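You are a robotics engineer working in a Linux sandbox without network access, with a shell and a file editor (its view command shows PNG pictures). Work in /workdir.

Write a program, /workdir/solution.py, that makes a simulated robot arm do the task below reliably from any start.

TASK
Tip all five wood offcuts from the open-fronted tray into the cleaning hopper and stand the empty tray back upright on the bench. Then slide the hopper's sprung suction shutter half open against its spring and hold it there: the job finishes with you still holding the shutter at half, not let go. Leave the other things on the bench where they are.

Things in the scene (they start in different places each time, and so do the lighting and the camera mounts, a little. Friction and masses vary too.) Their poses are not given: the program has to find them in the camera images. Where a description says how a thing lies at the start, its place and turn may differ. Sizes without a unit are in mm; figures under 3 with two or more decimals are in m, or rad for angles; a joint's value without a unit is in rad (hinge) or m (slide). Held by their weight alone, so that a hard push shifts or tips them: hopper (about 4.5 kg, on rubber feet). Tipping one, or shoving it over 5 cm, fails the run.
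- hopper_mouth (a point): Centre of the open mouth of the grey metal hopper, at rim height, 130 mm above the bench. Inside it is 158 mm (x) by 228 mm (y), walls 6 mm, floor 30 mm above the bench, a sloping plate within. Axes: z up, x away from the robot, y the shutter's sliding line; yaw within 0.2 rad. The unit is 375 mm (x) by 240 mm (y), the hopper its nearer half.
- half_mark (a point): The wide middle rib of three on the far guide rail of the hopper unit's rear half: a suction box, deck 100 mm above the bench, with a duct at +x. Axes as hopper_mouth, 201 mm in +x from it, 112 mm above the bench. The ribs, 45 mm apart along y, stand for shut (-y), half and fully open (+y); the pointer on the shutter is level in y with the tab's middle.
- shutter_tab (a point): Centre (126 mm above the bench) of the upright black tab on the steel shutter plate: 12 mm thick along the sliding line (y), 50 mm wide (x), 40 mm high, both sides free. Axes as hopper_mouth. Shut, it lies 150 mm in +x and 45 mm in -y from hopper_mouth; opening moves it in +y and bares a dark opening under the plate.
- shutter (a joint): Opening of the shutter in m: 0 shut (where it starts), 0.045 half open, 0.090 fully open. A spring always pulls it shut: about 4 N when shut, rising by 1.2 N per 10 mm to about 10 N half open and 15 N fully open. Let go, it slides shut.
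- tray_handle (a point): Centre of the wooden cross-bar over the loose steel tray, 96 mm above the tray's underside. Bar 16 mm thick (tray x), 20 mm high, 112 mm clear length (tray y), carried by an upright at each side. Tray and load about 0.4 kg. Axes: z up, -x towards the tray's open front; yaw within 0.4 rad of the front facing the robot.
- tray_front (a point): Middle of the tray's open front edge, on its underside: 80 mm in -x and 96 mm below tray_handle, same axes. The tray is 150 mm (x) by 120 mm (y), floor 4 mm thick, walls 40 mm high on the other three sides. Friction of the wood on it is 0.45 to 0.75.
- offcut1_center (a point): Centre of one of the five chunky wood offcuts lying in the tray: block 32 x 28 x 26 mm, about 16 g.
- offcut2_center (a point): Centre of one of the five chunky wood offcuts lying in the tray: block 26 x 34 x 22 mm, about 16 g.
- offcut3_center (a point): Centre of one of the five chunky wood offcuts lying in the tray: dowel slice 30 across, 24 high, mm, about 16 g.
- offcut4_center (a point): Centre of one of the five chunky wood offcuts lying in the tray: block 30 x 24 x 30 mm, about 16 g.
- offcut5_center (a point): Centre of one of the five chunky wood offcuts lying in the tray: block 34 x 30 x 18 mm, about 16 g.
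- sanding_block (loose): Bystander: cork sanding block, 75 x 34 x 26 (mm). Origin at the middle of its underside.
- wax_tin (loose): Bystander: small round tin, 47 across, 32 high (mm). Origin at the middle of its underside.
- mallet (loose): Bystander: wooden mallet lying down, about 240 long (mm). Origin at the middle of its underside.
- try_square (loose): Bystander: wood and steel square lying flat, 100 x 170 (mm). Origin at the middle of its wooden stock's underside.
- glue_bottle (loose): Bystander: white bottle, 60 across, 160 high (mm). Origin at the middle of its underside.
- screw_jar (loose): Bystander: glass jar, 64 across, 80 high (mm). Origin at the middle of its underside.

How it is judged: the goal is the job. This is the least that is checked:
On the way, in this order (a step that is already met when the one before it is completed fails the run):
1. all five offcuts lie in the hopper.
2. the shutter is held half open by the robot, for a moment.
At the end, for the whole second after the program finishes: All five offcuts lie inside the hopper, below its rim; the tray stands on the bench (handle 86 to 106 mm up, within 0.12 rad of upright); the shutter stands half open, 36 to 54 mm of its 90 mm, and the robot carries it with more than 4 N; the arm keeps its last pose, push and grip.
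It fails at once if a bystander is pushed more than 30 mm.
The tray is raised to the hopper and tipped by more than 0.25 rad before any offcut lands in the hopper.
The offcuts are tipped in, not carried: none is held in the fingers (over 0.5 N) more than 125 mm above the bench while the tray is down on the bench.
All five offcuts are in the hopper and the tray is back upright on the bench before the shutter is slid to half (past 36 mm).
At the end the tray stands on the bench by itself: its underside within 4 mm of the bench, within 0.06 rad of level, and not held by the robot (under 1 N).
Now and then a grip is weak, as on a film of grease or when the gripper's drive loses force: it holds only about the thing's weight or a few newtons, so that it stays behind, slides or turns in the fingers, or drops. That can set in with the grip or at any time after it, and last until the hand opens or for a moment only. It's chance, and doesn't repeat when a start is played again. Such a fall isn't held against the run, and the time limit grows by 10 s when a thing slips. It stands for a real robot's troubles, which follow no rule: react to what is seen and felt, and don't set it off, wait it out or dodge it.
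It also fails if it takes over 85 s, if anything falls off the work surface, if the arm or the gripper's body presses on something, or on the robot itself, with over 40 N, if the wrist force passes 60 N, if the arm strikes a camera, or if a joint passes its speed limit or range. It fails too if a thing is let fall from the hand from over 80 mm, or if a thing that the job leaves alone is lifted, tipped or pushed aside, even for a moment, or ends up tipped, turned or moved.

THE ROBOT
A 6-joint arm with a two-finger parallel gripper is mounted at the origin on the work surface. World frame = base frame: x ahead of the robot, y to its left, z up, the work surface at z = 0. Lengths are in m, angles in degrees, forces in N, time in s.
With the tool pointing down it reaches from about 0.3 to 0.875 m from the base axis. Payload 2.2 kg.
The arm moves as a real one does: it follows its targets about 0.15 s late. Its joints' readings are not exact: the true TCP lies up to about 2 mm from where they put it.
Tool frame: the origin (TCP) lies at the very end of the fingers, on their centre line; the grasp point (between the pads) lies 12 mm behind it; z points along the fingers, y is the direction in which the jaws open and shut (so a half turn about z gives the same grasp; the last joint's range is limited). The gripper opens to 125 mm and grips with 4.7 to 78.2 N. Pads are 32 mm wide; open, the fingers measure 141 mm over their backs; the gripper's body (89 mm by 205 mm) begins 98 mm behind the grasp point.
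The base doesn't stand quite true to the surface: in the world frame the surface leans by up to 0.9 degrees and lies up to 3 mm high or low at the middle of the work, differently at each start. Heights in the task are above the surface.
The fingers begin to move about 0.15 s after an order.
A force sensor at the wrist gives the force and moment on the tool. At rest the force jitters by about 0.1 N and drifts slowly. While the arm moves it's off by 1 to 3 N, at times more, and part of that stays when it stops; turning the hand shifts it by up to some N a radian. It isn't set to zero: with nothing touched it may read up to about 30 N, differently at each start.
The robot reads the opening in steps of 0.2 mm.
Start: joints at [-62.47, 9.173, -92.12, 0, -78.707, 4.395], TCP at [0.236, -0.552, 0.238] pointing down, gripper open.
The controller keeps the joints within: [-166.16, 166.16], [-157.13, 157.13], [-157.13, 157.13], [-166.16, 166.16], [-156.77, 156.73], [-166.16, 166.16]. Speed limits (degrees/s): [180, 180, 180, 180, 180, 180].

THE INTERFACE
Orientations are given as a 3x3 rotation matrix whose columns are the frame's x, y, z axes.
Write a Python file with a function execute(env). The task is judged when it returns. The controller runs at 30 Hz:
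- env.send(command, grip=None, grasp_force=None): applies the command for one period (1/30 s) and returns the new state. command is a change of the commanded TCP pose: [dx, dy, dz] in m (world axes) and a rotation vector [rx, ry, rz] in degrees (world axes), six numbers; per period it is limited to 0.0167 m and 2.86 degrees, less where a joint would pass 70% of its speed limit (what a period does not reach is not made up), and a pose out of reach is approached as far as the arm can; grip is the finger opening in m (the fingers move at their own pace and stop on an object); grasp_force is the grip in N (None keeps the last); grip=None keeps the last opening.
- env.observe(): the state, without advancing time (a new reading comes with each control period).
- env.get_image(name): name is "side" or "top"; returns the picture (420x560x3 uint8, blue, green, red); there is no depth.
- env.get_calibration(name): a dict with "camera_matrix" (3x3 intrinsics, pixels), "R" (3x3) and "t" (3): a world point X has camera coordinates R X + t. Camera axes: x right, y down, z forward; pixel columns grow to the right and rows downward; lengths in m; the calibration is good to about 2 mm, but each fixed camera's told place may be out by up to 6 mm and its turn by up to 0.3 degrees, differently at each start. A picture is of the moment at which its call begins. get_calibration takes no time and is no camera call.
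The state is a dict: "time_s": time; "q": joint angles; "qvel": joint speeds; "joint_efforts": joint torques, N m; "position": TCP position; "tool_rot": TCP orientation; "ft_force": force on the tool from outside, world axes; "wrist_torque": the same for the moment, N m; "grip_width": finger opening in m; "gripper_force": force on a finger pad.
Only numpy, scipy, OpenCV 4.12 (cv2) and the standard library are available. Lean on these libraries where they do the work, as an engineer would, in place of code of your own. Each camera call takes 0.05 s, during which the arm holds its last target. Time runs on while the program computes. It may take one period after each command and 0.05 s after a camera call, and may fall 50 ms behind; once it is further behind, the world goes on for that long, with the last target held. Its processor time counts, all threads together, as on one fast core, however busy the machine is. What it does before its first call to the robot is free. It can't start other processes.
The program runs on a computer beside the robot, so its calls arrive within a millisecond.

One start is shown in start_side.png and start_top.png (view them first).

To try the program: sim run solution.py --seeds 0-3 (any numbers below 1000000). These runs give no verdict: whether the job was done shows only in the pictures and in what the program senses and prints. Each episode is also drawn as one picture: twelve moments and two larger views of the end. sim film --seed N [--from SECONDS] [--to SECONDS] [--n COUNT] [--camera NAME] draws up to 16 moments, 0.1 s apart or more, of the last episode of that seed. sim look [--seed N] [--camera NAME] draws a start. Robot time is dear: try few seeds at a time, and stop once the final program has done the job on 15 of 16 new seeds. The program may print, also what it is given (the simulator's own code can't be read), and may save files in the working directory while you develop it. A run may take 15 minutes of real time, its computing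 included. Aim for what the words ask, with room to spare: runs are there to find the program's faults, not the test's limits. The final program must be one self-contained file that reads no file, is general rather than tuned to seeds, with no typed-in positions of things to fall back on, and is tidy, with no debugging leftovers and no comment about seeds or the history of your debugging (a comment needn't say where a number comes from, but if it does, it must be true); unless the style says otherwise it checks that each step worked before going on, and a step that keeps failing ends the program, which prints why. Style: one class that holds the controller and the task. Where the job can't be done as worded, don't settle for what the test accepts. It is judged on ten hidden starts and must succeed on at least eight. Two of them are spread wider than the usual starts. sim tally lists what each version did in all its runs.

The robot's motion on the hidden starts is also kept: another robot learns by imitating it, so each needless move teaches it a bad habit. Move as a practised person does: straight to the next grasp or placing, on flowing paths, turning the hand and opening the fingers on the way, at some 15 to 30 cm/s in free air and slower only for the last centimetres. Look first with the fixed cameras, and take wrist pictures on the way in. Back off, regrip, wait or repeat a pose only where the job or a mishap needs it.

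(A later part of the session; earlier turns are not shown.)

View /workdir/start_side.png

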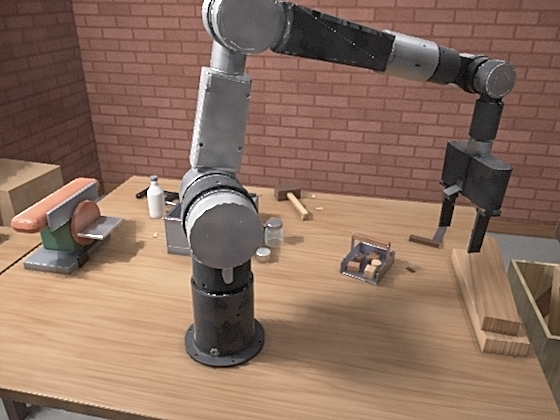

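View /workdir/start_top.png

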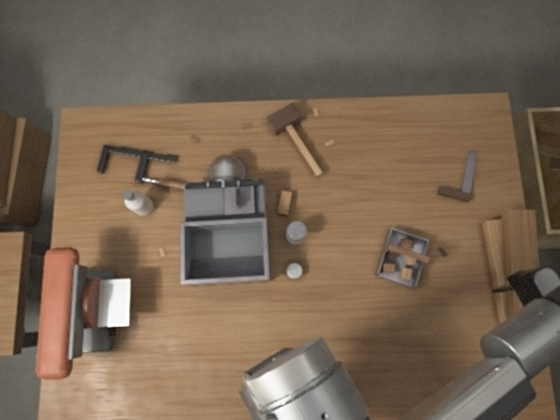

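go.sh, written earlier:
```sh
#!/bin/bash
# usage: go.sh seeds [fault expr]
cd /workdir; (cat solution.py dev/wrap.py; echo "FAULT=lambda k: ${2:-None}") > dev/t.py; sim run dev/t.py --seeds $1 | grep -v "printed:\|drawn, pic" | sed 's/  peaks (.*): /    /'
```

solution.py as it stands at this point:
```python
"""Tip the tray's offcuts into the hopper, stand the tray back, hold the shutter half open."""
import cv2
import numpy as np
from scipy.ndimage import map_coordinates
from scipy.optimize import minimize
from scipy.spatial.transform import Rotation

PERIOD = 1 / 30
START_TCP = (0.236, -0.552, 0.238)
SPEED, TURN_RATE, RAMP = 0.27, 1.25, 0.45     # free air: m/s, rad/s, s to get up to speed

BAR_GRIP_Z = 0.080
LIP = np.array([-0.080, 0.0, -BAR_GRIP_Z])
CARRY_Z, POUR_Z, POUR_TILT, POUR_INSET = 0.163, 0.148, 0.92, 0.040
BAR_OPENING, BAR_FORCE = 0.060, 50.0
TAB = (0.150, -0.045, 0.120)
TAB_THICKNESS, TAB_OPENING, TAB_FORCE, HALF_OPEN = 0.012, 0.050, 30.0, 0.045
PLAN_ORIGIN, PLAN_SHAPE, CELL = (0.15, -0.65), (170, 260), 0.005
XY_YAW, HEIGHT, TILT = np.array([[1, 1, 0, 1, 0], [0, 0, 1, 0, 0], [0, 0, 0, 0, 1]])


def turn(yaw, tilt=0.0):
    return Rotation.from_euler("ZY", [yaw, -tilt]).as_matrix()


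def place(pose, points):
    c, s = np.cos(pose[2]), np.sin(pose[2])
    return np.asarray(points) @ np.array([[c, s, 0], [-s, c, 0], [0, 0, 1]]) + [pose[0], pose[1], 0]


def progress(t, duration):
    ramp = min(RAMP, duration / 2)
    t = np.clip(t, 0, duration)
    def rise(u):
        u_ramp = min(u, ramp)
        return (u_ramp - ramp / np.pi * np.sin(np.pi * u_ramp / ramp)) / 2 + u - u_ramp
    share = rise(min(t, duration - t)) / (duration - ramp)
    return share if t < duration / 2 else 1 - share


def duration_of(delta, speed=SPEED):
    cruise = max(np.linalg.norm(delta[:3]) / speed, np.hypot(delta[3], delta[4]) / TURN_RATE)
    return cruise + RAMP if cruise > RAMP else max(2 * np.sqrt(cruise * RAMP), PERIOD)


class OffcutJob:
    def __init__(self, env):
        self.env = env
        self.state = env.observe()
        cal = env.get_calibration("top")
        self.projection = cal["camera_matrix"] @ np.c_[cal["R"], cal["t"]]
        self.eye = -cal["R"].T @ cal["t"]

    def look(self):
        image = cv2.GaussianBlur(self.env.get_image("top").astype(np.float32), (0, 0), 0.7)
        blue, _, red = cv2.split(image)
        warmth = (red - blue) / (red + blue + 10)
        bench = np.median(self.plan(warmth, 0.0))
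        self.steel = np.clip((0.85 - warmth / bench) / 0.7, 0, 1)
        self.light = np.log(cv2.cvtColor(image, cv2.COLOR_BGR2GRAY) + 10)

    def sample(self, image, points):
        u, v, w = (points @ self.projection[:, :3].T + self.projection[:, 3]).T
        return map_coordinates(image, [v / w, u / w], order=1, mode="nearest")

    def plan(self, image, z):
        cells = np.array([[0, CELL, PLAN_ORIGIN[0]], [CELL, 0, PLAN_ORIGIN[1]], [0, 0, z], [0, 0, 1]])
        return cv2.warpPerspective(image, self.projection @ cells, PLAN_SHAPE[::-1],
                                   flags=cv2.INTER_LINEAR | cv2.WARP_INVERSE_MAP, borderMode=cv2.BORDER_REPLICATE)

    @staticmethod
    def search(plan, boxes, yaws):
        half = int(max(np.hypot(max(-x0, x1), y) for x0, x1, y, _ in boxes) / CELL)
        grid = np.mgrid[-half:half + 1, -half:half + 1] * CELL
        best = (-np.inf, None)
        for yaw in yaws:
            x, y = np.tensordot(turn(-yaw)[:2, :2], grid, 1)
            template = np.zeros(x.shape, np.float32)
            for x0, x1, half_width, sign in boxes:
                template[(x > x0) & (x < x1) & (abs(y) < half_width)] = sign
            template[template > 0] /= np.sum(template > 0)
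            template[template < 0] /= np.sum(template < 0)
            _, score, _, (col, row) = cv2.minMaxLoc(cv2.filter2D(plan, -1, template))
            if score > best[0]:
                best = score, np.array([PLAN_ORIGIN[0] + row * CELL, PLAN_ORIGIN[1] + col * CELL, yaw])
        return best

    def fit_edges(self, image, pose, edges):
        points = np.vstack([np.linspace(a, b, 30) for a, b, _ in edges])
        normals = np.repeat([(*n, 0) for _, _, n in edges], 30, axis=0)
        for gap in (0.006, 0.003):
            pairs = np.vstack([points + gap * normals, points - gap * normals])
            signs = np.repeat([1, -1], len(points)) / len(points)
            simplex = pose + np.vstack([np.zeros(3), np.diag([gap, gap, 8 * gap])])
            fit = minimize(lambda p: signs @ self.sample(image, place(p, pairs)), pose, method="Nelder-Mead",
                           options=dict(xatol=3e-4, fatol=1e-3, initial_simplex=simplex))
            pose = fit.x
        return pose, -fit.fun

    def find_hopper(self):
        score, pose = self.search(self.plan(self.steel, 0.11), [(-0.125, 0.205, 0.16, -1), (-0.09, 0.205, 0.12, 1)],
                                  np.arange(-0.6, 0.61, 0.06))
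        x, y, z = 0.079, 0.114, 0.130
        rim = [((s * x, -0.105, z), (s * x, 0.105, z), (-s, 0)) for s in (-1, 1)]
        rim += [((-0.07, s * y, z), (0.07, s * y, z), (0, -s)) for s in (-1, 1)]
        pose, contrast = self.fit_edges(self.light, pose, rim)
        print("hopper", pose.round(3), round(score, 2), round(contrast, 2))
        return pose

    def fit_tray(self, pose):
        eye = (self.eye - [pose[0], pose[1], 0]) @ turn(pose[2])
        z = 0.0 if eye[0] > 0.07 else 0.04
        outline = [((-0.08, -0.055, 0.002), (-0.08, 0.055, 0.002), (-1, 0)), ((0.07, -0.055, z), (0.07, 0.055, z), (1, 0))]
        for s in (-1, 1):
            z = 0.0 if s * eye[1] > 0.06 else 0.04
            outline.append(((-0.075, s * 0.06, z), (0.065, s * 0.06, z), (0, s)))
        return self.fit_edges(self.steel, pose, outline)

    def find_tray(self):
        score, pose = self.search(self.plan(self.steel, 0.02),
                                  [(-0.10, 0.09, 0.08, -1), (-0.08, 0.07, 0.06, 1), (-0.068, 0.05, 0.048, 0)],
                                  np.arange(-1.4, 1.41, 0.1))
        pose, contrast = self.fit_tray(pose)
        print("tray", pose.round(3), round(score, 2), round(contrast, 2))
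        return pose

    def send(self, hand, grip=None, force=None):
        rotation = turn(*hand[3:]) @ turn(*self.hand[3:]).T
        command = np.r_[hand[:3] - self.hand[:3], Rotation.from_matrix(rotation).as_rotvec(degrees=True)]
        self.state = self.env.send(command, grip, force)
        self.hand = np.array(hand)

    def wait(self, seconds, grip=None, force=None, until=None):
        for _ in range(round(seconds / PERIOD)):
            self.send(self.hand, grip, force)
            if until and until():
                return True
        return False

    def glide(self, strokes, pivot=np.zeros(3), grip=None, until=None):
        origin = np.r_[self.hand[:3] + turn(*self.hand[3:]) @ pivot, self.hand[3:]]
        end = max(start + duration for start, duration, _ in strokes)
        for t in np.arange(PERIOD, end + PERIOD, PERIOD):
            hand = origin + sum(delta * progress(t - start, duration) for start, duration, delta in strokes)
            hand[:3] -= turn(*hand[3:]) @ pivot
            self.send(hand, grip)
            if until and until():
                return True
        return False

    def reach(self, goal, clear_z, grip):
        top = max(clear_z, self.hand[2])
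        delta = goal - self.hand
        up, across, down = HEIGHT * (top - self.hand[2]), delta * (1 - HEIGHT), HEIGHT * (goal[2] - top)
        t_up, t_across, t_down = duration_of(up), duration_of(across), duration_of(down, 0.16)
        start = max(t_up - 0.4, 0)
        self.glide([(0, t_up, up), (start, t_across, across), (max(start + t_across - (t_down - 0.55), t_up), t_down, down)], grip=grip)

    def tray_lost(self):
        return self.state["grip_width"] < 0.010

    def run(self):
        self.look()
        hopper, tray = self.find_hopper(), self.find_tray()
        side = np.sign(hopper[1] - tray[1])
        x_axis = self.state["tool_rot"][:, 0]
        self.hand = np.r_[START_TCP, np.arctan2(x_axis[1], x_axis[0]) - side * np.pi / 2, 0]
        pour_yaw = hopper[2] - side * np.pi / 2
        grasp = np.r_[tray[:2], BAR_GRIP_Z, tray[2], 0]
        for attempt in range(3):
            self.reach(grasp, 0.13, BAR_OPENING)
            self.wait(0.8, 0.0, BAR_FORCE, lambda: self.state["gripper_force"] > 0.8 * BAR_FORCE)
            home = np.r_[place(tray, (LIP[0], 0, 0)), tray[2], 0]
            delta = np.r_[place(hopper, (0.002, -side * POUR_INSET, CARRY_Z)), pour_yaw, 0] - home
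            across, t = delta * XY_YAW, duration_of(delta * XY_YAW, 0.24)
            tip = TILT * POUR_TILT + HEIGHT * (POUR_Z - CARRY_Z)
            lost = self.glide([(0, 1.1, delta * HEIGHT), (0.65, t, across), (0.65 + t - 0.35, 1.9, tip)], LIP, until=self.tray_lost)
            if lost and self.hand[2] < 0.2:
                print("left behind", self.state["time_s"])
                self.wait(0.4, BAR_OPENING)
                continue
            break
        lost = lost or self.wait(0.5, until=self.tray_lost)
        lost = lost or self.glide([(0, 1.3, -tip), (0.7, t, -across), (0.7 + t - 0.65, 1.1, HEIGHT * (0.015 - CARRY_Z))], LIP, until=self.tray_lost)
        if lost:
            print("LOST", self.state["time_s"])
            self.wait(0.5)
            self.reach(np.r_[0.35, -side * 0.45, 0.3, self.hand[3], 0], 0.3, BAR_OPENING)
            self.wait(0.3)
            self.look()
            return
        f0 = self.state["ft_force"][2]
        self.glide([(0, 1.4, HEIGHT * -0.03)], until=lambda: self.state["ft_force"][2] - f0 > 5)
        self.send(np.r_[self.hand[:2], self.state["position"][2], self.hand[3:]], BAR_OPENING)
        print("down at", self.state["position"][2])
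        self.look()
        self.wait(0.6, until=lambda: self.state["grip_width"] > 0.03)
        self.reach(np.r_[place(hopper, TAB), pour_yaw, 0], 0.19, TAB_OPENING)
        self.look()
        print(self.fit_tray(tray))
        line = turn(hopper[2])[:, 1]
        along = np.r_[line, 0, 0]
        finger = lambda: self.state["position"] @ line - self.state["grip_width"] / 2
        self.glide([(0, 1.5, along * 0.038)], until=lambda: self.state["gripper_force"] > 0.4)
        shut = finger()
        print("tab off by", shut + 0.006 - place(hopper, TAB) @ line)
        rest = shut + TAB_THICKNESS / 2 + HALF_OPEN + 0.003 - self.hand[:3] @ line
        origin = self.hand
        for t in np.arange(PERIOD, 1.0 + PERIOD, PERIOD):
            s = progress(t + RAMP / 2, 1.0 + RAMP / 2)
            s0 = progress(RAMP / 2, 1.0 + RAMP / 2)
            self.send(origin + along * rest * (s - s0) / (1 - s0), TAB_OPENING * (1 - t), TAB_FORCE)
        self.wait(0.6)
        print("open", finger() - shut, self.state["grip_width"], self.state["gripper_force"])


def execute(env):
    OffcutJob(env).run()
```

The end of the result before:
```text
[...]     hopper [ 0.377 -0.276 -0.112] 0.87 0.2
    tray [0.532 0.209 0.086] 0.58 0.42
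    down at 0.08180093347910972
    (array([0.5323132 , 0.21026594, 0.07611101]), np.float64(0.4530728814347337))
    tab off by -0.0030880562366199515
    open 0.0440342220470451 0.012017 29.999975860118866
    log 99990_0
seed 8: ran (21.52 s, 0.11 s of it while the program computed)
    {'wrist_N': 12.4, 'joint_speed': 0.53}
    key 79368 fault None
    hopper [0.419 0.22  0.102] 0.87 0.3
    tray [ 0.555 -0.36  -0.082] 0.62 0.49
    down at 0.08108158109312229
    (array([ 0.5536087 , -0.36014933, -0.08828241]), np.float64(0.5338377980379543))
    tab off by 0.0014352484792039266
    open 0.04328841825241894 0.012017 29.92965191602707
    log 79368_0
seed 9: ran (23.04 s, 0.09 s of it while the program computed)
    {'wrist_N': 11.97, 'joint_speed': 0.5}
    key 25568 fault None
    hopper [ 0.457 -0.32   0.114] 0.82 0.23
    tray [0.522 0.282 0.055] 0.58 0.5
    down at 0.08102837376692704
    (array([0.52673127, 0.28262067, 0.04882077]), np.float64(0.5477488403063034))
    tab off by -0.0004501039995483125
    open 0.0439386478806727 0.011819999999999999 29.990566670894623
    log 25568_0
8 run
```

```bash
cd /workdir; dev/go.sh 1,2,4-9 "({91110:1.0,82890:1.6,88806:2.3,57392:3.0,46709:3.5,99990:4.6,79368:6.2,25568:7.3}[k],'drop')" | grep -E "seed|key|LOST|log|wrist|left"
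cat > dev/ends.py <<'E'
import pickle,sys,cv2,numpy as np
out=[]
for k in sys.argv[1:]:
    d=pickle.load(open(f'dev/L/{k}.pkl','rb'))
    a=cv2.resize(d['im'][-2][2][110:320,130:440],None,fx=1.8,fy=1.8,interpolation=cv2.INTER_CUBIC)
    b=cv2.resize(d['im'][-1][2][160:300,130:440],None,fx=1.8,fy=1.8,interpolation=cv2.INTER_CUBIC)
    cv2.putText(a,f"{k} {d['fault']}",(5,20),0,.6,(255,255,255),2); out.append(np.vstack([a,b]))
while len(out)%4: out.append(out[0]*0)
cv2.imwrite('dev/z.png',np.vstack([np.hstack(out[i:i+4]) for i in range(0,len(out),4)]))
E
python3 dev/ends.py 91110_1 82890_1 88806_1 57392_1 46709_1 99990_1 79368_1 25568_1
```

View /workdir/dev/z.png

```text
seed 1: ran (11.12 s, 0.09 s of it while the program computed)
    {'wrist_N': 8.1, 'joint_speed': 0.45}
    key 91110 fault (1.0, 'drop')
    LOST 6.2083
    log 91110_1
seed 2: ran (10.17 s, 0.11 s of it while the program computed)
    {'wrist_N': 7.35, 'joint_speed': 0.28}
    key 82890 fault (1.6, 'drop')
    LOST 5.125
    log 82890_1
seed 4: ran (11.87 s, 0.1 s of it while the program computed)
    {'wrist_N': 6.94, 'joint_speed': 0.45}
    key 88806 fault (2.3, 'drop')
    LOST 6.4167
    log 88806_1
seed 5: ran (13.77 s, 0.14 s of it while the program computed)
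    {'wrist_N': 6.19, 'joint_speed': 0.47}
    key 57392 fault (3.0, 'drop')
    LOST 8.025
    log 57392_1
seed 6: ran (13.42 s, 0.09 s of it while the program computed)
    {'wrist_N': 6.35, 'joint_speed': 0.49}
    key 46709 fault (3.5, 'drop')
    LOST 7.7083
    log 46709_1
seed 7: ran (15.63 s, 0.13 s of it while the program computed)
    {'wrist_N': 6.44, 'joint_speed': 0.4}
    key 99990 fault (4.6, 'drop')
    LOST 9.65
    log 99990_1
seed 8: ran (15.68 s, 0.18 s of it while the program computed)
    {'wrist_N': 7.03, 'joint_speed': 0.53}
    key 79368 fault (6.2, 'drop')
    LOST 10.4
    log 79368_1
seed 9: ran (17.49 s, 0.12 s of it while the program computed)
    {'wrist_N': 6.33, 'joint_speed': 0.5}
    key 25568 fault (7.3, 'drop')
    LOST 12.575
    log 25568_1
```

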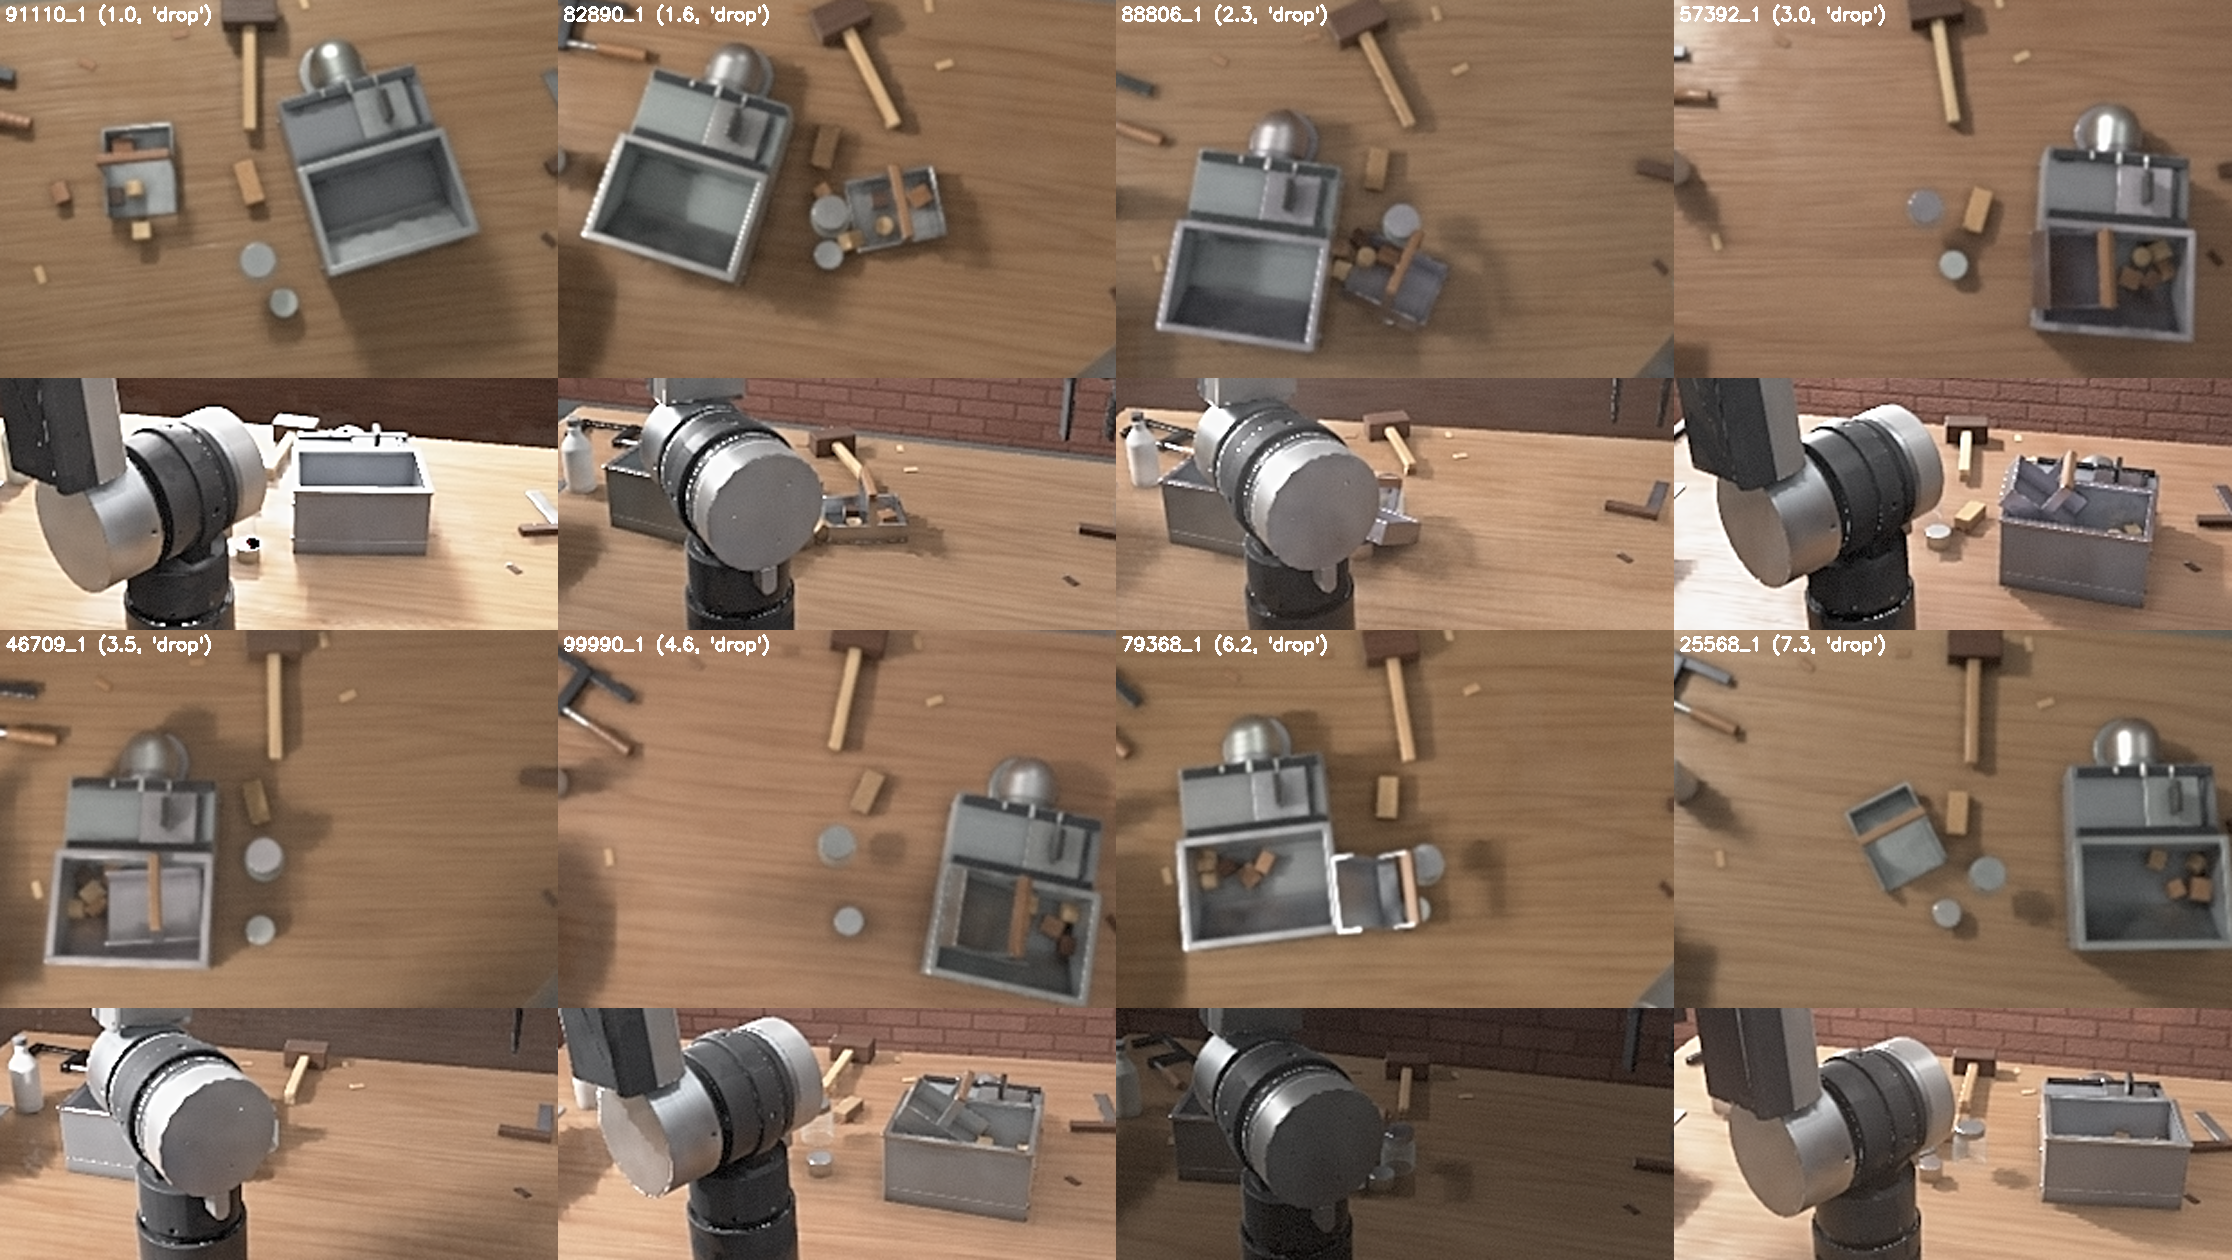

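```bash
cd /workdir; cat > solution.py <<'E'
"""Tip the tray's offcuts into the hopper, stand the tray back, and hold the shutter half open.

A pose is (x, y, z, yaw, tilt, roll), in m and rad. The hand's pose is that of the TCP, with the
axes of a tray held by its bar: x along the jaws, z up the fingers. Positive tilt lowers the
tray's open front. The tray is poured along the hopper's long side, which keeps the elbow and
wrist away from their limits.
"""
from collections import deque
from itertools import product

import cv2
import numpy as np
from scipy.ndimage import map_coordinates, maximum_filter
from scipy.optimize import differential_evolution, minimize
from scipy.spatial.transform import Rotation

# Arm and motion.
PERIOD = 1 / 30
START_TCP = (0.236, -0.552, 0.238)
SHOULDER, WRIST_TO_TCP, WRIST_REACH = (0.0, 0.0, 0.34), 0.393, 0.89
SPEED, DESCENT_SPEED, TOUCH_SPEED = 0.27, 0.16, 0.035
TURN_RATE, LAST_JOINT_RATE, LAST_JOINT_RANGE = 1.25, 1.7, 2.8
RAMP = 0.45                 # time taken to get up to speed
BUMP, TOUCH = 15.0, 6.0     # sudden changes of the wrist force
HEIGHT, TILT, LEAN = np.array([[0, 0, 1, 0, 0, 0], [0, 0, 0, 0, 1, 0], [0, 0, 0, 0, 1, 1]])

# Tray, in a frame on its underside below the bar.
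TRAY_BODY = np.array(list(product((-0.080, 0.070), (-0.060, 0.060), (0.0, 0.040))))
TRAY_FLOOR = np.array(list(product((-0.074, 0.060), (-0.050, 0.050), (0.015,))))
TRAY_BAR = np.array(list(product((-0.008, 0.008), (-0.060, 0.060), (0.086, 0.106))))
BAR_GRIP = np.array([0.0, 0.0, 0.080])
LIP = np.array([-0.080, 0.0, 0.0]) - BAR_GRIP       # the open front edge, from the TCP
BAR_OPENING, BAR_FORCE = 0.060, 50.0
CARRY_Z, POUR_Z = 0.170, 0.150                      # heights of the lip
POUR_TILT, POUR_INSET = 0.92, 0.040
FALLEN_TILT = 0.65                                  # of a tray that lies nose down in the hopper

# Hopper, in a frame on the bench below the middle of its mouth.
MOUTH_X, MOUTH_Y, RIM_Z, HOPPER_FLOOR_Z = 0.079, 0.114, 0.130, 0.030
HOPPER_UNIT = np.array(list(product((-0.090, 0.290), (-0.125, 0.125), (0.0, RIM_Z))))
TAB_GRIP = (0.150, -0.045, 0.120)
TAB_THICKNESS, TAB_OPENING, TAB_FORCE, HALF_OPEN = 0.012, 0.050, 30.0, 0.045

# Spilt offcuts.
OFFCUT_GRIP_Z, OFFCUT_CARRY_Z, OFFCUT_OPENING, OFFCUT_FORCE = 0.008, 0.098, 0.060, 20.0

# The grid on which the top picture is redrawn as a plan: rows along x, columns along y.
PLAN_ORIGIN, PLAN_SHAPE, CELL = np.array([0.15, -0.65]), (170, 260), 0.005

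TRIES = 3
ROUNDS = 5


def flat(x, y, yaw, z=0.0):
    return np.array([x, y, z, yaw, 0.0, 0.0])


def axes(pose):
    return Rotation.from_euler("ZYX", pose[3:] * [1, -1, 1]).as_matrix()


def to_world(pose, points):
    return np.asarray(points) @ axes(pose).T + pose[:3]


def to_local(pose, points):
    return (np.asarray(points) - pose[:3]) @ axes(pose)


def shifted(pose, offset):
    return np.r_[to_world(pose, offset), pose[3:]]


def progress(t, duration):
    """Share of a stroke done after time t: constant speed between two smooth ramps."""
    ramp = min(RAMP, duration / 2)
    t = np.clip(t, 0, duration)
    from_end = min(t, duration - t)
    on_ramp = min(from_end, ramp)
    share = (from_end - (on_ramp + ramp / np.pi * np.sin(np.pi * on_ramp / ramp)) / 2) / (duration - ramp)
    return share if t < duration / 2 else 1 - share


def stroke_time(start, delta, speed=SPEED):
    """Time for a stroke within the limits on speed, on turning and on the last joint."""
    goal = start + delta
    swing = np.arctan2(goal[1], goal[0]) - np.arctan2(start[1], start[0])
    cruise = max(np.linalg.norm(delta[:3]) / speed, np.linalg.norm(delta[3:]) / TURN_RATE,
                 abs(delta[3] - swing) / LAST_JOINT_RATE)
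    return cruise + RAMP if cruise > RAMP else max(2 * np.sqrt(cruise * RAMP), PERIOD)


class OffcutJob:
    """Camera, arm control and task. A step returns None if it worked, else what went wrong."""

    def __init__(self, env):
        self.env = env
        self.state = env.observe()
        self.forces = deque([self.state["ft_force"]], maxlen=18)
        calibration = env.get_calibration("top")
        self.projection = calibration["camera_matrix"] @ np.c_[calibration["R"], calibration["t"]]
        self.eye = -calibration["R"].T @ calibration["t"]

        self.look()
        self.hopper = self.find_hopper()
        self.tray = self.home = self.find_tray()
        self.loaded = True
        self.bare_steel = self.steel * ~self.outline(to_world(self.tray, TRAY_BODY), grow=3)
        self.old_lumps = maximum_filter(self.lumps(), 5)

        # Of the two ways to hold the bar, use the one that suits the turn towards the hopper.
        self.side = np.sign(self.hopper[1] - self.tray[1])
        tool_x = self.state["tool_rot"][:, 0]
        self.lookout = flat(*START_TCP[:2], np.arctan2(tool_x[1], tool_x[0]) - self.side * np.pi / 2, START_TCP[2])
        self.hand = self.lookout.copy()     # the commanded pose

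    # ---------------------------------------------------------------- seeing

    def look(self):
        """Take a top picture. self.steel is 1 on grey things and 0 on wood, in light or shade."""
        image = cv2.GaussianBlur(self.env.get_image("top").astype(np.float32), (0, 0), 0.7)
        blue, _, red = cv2.split(image)
        warmth = (red - blue) / (red + blue + 10)
        bench = np.median(self.plan(warmth, 0.0))
        self.steel = np.clip((0.85 - warmth / bench) / 0.7, 0, 1)
        self.colour = np.log(image + 10)

    def pixels(self, points):
        seen = points @ self.projection[:, :3].T + self.projection[:, 3]
        return seen[:, :2] / seen[:, 2:]

    def sample(self, image, points):
        return map_coordinates(image, self.pixels(points).T[::-1], order=1, mode="nearest")

    def outline(self, points, grow=0):
        """Mask of the picture's pixels within the hull of some world points."""
        mask = np.zeros(self.steel.shape, np.uint8)
        cv2.fillConvexPoly(mask, cv2.convexHull(np.int32(self.pixels(points) * 16)), 1, shift=4)
        return cv2.dilate(mask, None, iterations=grow) > 0

    def plan(self, image, z):
        """The picture redrawn on the plan grid, true to scale for things at height z."""
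        cells = np.array([[0, CELL, PLAN_ORIGIN[0]], [CELL, 0, PLAN_ORIGIN[1]], [0, 0, z], [0, 0, 1]])
        return cv2.warpPerspective(image, self.projection @ cells, PLAN_SHAPE[::-1],
                                   flags=cv2.INTER_LINEAR | cv2.WARP_INVERSE_MAP, borderMode=cv2.BORDER_REPLICATE)

    @staticmethod
    def search(plan, boxes, yaws):
        """Best place for boxes (x from, x to, half width, sign): +1 steel, -1 wood, 0 either."""
        half = int(max(np.hypot(max(-x0, x1), y) for x0, x1, y, _ in boxes) / CELL)
        grid = np.mgrid[-half:half + 1, -half:half + 1] * CELL
        matches = []
        for yaw in yaws:
            x, y = np.tensordot(axes(flat(0, 0, -yaw))[:2, :2], grid, 1)
            template = np.zeros(x.shape, np.float32)
            for x0, x1, half_width, sign in boxes:
                template[(x > x0) & (x < x1) & (abs(y) < half_width)] = sign
            template[template > 0] /= np.sum(template > 0)
            template[template < 0] /= np.sum(template < 0)
            _, score, _, cell = cv2.minMaxLoc(cv2.filter2D(plan, -1, template))
            matches.append((flat(*(PLAN_ORIGIN + CELL * np.array(cell[::-1])), yaw), score))
        return max(matches, key=lambda match: match[1])

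    def fit_edges(self, image, pose, edges):
        """Slide and turn a pose until the picture darkens most across edges (from, to, normal)."""
        points = np.vstack([np.linspace(a, b, 30) for a, b, _ in edges])
        normals = np.repeat([(*normal, 0) for _, _, normal in edges], 30, axis=0)
        signs = np.repeat([1, -1], len(points)) / len(points)
        best = pose[[0, 1, 3]]
        for gap in (0.006, 0.003):
            pairs = np.vstack([points + gap * normals, points - gap * normals])
            simplex = best + np.vstack([np.zeros(3), np.diag([gap, gap, 8 * gap])])
            fit = minimize(lambda p: signs @ self.sample(image, to_world(flat(*p), pairs)), best,
                           method="Nelder-Mead", options=dict(xatol=3e-4, fatol=1e-3, initial_simplex=simplex))
            best = fit.x
        return flat(*best), -fit.fun

    def find_hopper(self):
        """The big steel box, placed finely by its bright rim round the dark mouth."""
        boxes = [(-0.125, 0.205, 0.16, -1), (-0.090, 0.205, 0.12, 1)]
        pose, score = self.search(self.plan(self.steel, 0.11), boxes, np.arange(-0.6, 0.61, 0.06))
        rim = [((s * MOUTH_X, -0.105, RIM_Z), (s * MOUTH_X, 0.105, RIM_Z), (-s, 0)) for s in (-1, 1)]
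        rim += [((-0.07, s * MOUTH_Y, RIM_Z), (0.07, s * MOUTH_Y, RIM_Z), (0, -s)) for s in (-1, 1)]
        pose, contrast = self.fit_edges(self.colour.mean(axis=2), pose, rim)
        if score < 0.5 or contrast < 0.06:
            raise RuntimeError("the hopper is not to be seen")
        return pose

    def fit_standing_tray(self, pose):
        """Fit the outline of an upright tray: a wall shows its foot if it faces the camera."""
        eye = to_local(pose, self.eye)
        z = 0.0 if eye[0] > 0.07 else 0.04
        edges = [((-0.08, -0.055, 0.002), (-0.08, 0.055, 0.002), (-1, 0)),
                 ((0.07, -0.055, z), (0.07, 0.055, z), (1, 0))]
        for s in (-1, 1):
            z = 0.0 if s * eye[1] > 0.06 else 0.04
            edges.append(((-0.075, s * 0.06, z), (0.065, s * 0.06, z), (0, s)))
        return self.fit_edges(self.steel, pose, edges)

    def find_tray(self):
        """The steel frame of the tray's size, with its open front the side nearer the robot."""
        boxes = [(-0.10, 0.09, 0.08, -1), (-0.08, 0.07, 0.06, 1), (-0.068, 0.05, 0.048, 0)]
        plan = self.plan(self.steel * ~self.outline(to_world(self.hopper, HOPPER_UNIT)), 0.02)
        pose, score = self.search(plan, boxes, np.arange(-1.5, 1.51, 0.1))
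        pose, contrast = self.fit_standing_tray(pose)
        if score < 0.3 or contrast < 0.2:
            raise RuntimeError("the tray is not to be seen")
        return pose

    def over_mouth(self, point):
        x, y, _ = to_local(self.hopper, point)
        return abs(x) < MOUTH_X and abs(y) < MOUTH_Y

    def find_fallen_tray(self, near):
        """Pose of a tray lying anyhow on the bench or in the hopper, near a given pose.

        Its steel body and wooden bar must explain what has changed since the first picture.
        """
        body_gain = np.maximum((1 - self.bare_steel) * (2 * self.steel - 1), -0.4)
        bar_gain = 2 * self.bare_steel * (1 - 2 * self.steel)

        def resting(p):
            pose = np.r_[p[:2], 0.0, p[2:]]
            inside = self.over_mouth(pose[:3])
            pose = shifted(pose, -BAR_GRIP)
            pose[2] += inside * HOPPER_FLOOR_Z - to_world(pose, TRAY_BODY)[:, 2].min()
            return pose, inside

        def misfit(p):
            pose, inside = resting(p)
            corners = to_world(pose, np.vstack([TRAY_BODY, TRAY_BAR]))
            body, bar = self.outline(corners[:8]), self.outline(corners[8:])
            unlikely = 400 * ((p[3] - FALLEN_TILT) ** 2 + p[4] ** 2) if inside else 30 * np.hypot(p[3], p[4])
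            return unlikely - body_gain[body & ~bar].sum() - bar_gain[bar].sum()

        guess = np.r_[near[[0, 1, 3]], 0.0, 0.0]
        span = np.array([0.18, 0.18, 0.9, 1.1, 0.6])
        fit = differential_evolution(misfit, np.c_[guess - span, guess + span], popsize=14, maxiter=60,
                                     tol=0.002, polish=False, seed=0)
        print("fallen", fit.x.round(3), fit.fun, fit.nfev)
        if fit.fun > -200:
            raise RuntimeError("the fallen tray is not to be seen")
        pose, inside = resting(fit.x)
        if not inside and np.hypot(*pose[4:]) < 0.1:
            return self.fit_standing_tray(pose)[0]
        return pose

    def wood_area(self, mask, z):
        """Area of the wood seen within a mask, in m^2."""
        return np.sum(self.plan(np.float32(mask & (self.steel < 0.35)), z)) * CELL ** 2

    def wood_in_tray(self):
        floor = self.outline(to_world(self.tray, TRAY_FLOOR)) & ~self.outline(to_world(self.tray, TRAY_BAR), grow=2)
        return self.wood_area(floor, 0.02)

    def wood_in_hopper(self):
        mouth = list(product((-MOUTH_X, MOUTH_X), (-MOUTH_Y, MOUTH_Y), (RIM_Z,)))
        return self.wood_area(self.outline(to_world(self.hopper, mouth)), 0.05)

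    def lumps(self):
        """Plan of how much a patch of an offcut's size differs in colour from most of its surround."""
        mix = np.float32([[1 / 3, 1 / 3, 1 / 3], [0, -3, 3], [-2, 2, 0]])
        plan = cv2.GaussianBlur(cv2.transform(self.plan(self.colour, 0.022), mix), (0, 0), 0.8)
        ring = np.rint(5 * np.exp(2j * np.pi * np.arange(12) / 12))
        differences = [np.sum((plan - np.roll(plan, (int(r.real), int(r.imag)), (0, 1))) ** 2, axis=2) for r in ring]
        return np.sqrt(np.partition(differences, 2, axis=0)[2])

    def find_spilt_offcuts(self):
        """Places of wooden lumps on the bench that were not there in the first picture."""
        taken = self.outline(to_world(self.tray, TRAY_FLOOR), grow=2) | self.outline(to_world(self.tray, TRAY_BAR), grow=3)
        taken |= (self.bare_steel > 0.5) | (self.steel > 0.5)
        free = cv2.erode(self.plan(np.float32(~taken), 0.022), None) > 0.5
        score = np.where(free, self.lumps() - self.old_lumps, 0)
        cells = np.argwhere((score == maximum_filter(score, 9)) & (score > 0.05))
        self.dbg = [(PLAN_ORIGIN + CELL * c, score[tuple(c)]) for c in cells]
        self.score = score
        return self.dbg
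E
cat > dev/off.py <<'E'
import sys,pickle,time,glob,cv2,numpy as np
sys.path.insert(0,'/workdir')
from solution import *
np.set_printoptions(linewidth=200,suppress=True)
class E:
    def __init__(s,d): s.d=d; s.i=0
    def observe(s): return s.d['log'][0]
    def get_calibration(s,n): return s.d['cal']
    def get_image(s,n): return s.d['im'][s.i][2]
def load(k):
    d=pickle.load(open(f'dev/L/{k}.pkl','rb')); e=E(d); return d,e,OffcutJob(e)
def draw(j,img,sp):
    f=2.2;a=cv2.resize(img,None,fx=f,fy=f,interpolation=cv2.INTER_CUBIC)
    for B,c in((TRAY_BODY,(0,255,0)),(TRAY_BAR,(0,0,255))):
        p=(j.pixels(to_world(j.tray,B))+.5)*f-.5
        for u in range(8):
            for b in(1,2,4):
                if not u&b: cv2.line(a,tuple(np.int32(p[u])),tuple(np.int32(p[u|b])),c,1)
    for p,s in sp:
        u=tuple(np.int32(j.pixels(np.r_[p,.022][None])[0]*f)); cv2.circle(a,u,12,(255,255,0),1); cv2.putText(a,'%.2f'%s,(u[0]+10,u[1]),0,.45,(255,255,255),1)
    return a[220:720,260:990]
def mont(out,n=3):
    while len(out)%n: out.append(out[0]*0)
    cv2.imwrite('dev/z.png',np.vstack([np.hstack(out[i:i+n]) for i in range(0,len(out),n)]))
if __name__=='__main__':
    out=[]
    for k in sys.argv[1:]:
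        d,e,j=load(k); e.i=-2; j.look()
        l=next(l for l in d['log'] if l['grip_width']<.01); x=l['tool_rot'][:,0]
        t=time.time(); j.tray=j.find_fallen_tray(flat(*l['position'][:2],np.arctan2(x[1],x[0])-j.side*np.pi/2)); t=time.time()-t
        sp=j.find_spilt_offcuts(); print(k,round(t,2),j.tray.round(3),j.wood_in_tray()*1e4,j.wood_in_hopper()*1e4)
        out.append(draw(j,d['im'][-2][2],sp))
    mont(out)
E
python3 dev/off.py 91110_1 82890_1 88806_1 57392_1 46709_1 99990_1 79368_1 25568_1
```

View /workdir/dev/z.png

```text
fallen [ 0.612  0.215 -0.005 -0.042  0.111] -1132.9652162287562 2520
91110_1 1.82 [ 0.609  0.224  0.01  -0.005 -0.042  0.111] 10.49121 0.0
fallen [ 0.51  -0.087 -1.252 -0.008  0.121] -748.5126386481726 2870
82890_1 1.25 [ 0.519 -0.084  0.008 -1.252 -0.008  0.121] 25.82739 0.0
fallen [ 0.402 -0.013 -2.029  0.023  0.093] -822.634039691545 4270
88806_1 1.93 [ 0.407 -0.017  0.    -2.078  0.     0.   ] 23.561523 0.0
fallen [ 0.387 -0.288  0.679  0.731 -0.082] -832.1596875276492 4270
57392_1 2.16 [ 0.432 -0.26   0.087  0.679  0.731 -0.082] 25.940186 100.31689
fallen [ 0.408  0.263 -1.829  0.647 -0.011] -362.30538812028846 4270
46709_1 2.21 [ 0.395  0.216  0.079 -1.829  0.647 -0.011] 11.950927 59.09863
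fallen [ 0.397 -0.273  1.468  0.628  0.007] -729.8761967311223 3430
99990_1 1.62 [ 0.402 -0.226  0.077  1.468  0.628  0.007] 0.0 67.17749
fallen [ 0.426 -0.015 -1.52  -0.454 -0.18 ] -1373.0077972893675 2940
79368_1 1.3 [ 0.41   0.019  0.04  -1.52  -0.454 -0.18 ] 0.16040039 49.497314
fallen [ 0.527  0.104  0.586 -0.035  0.027] -1504.150821968618 2940
25568_1 1.26 [0.526 0.104 0.    0.585 0.    0.   ] 0.0 46.216305
```

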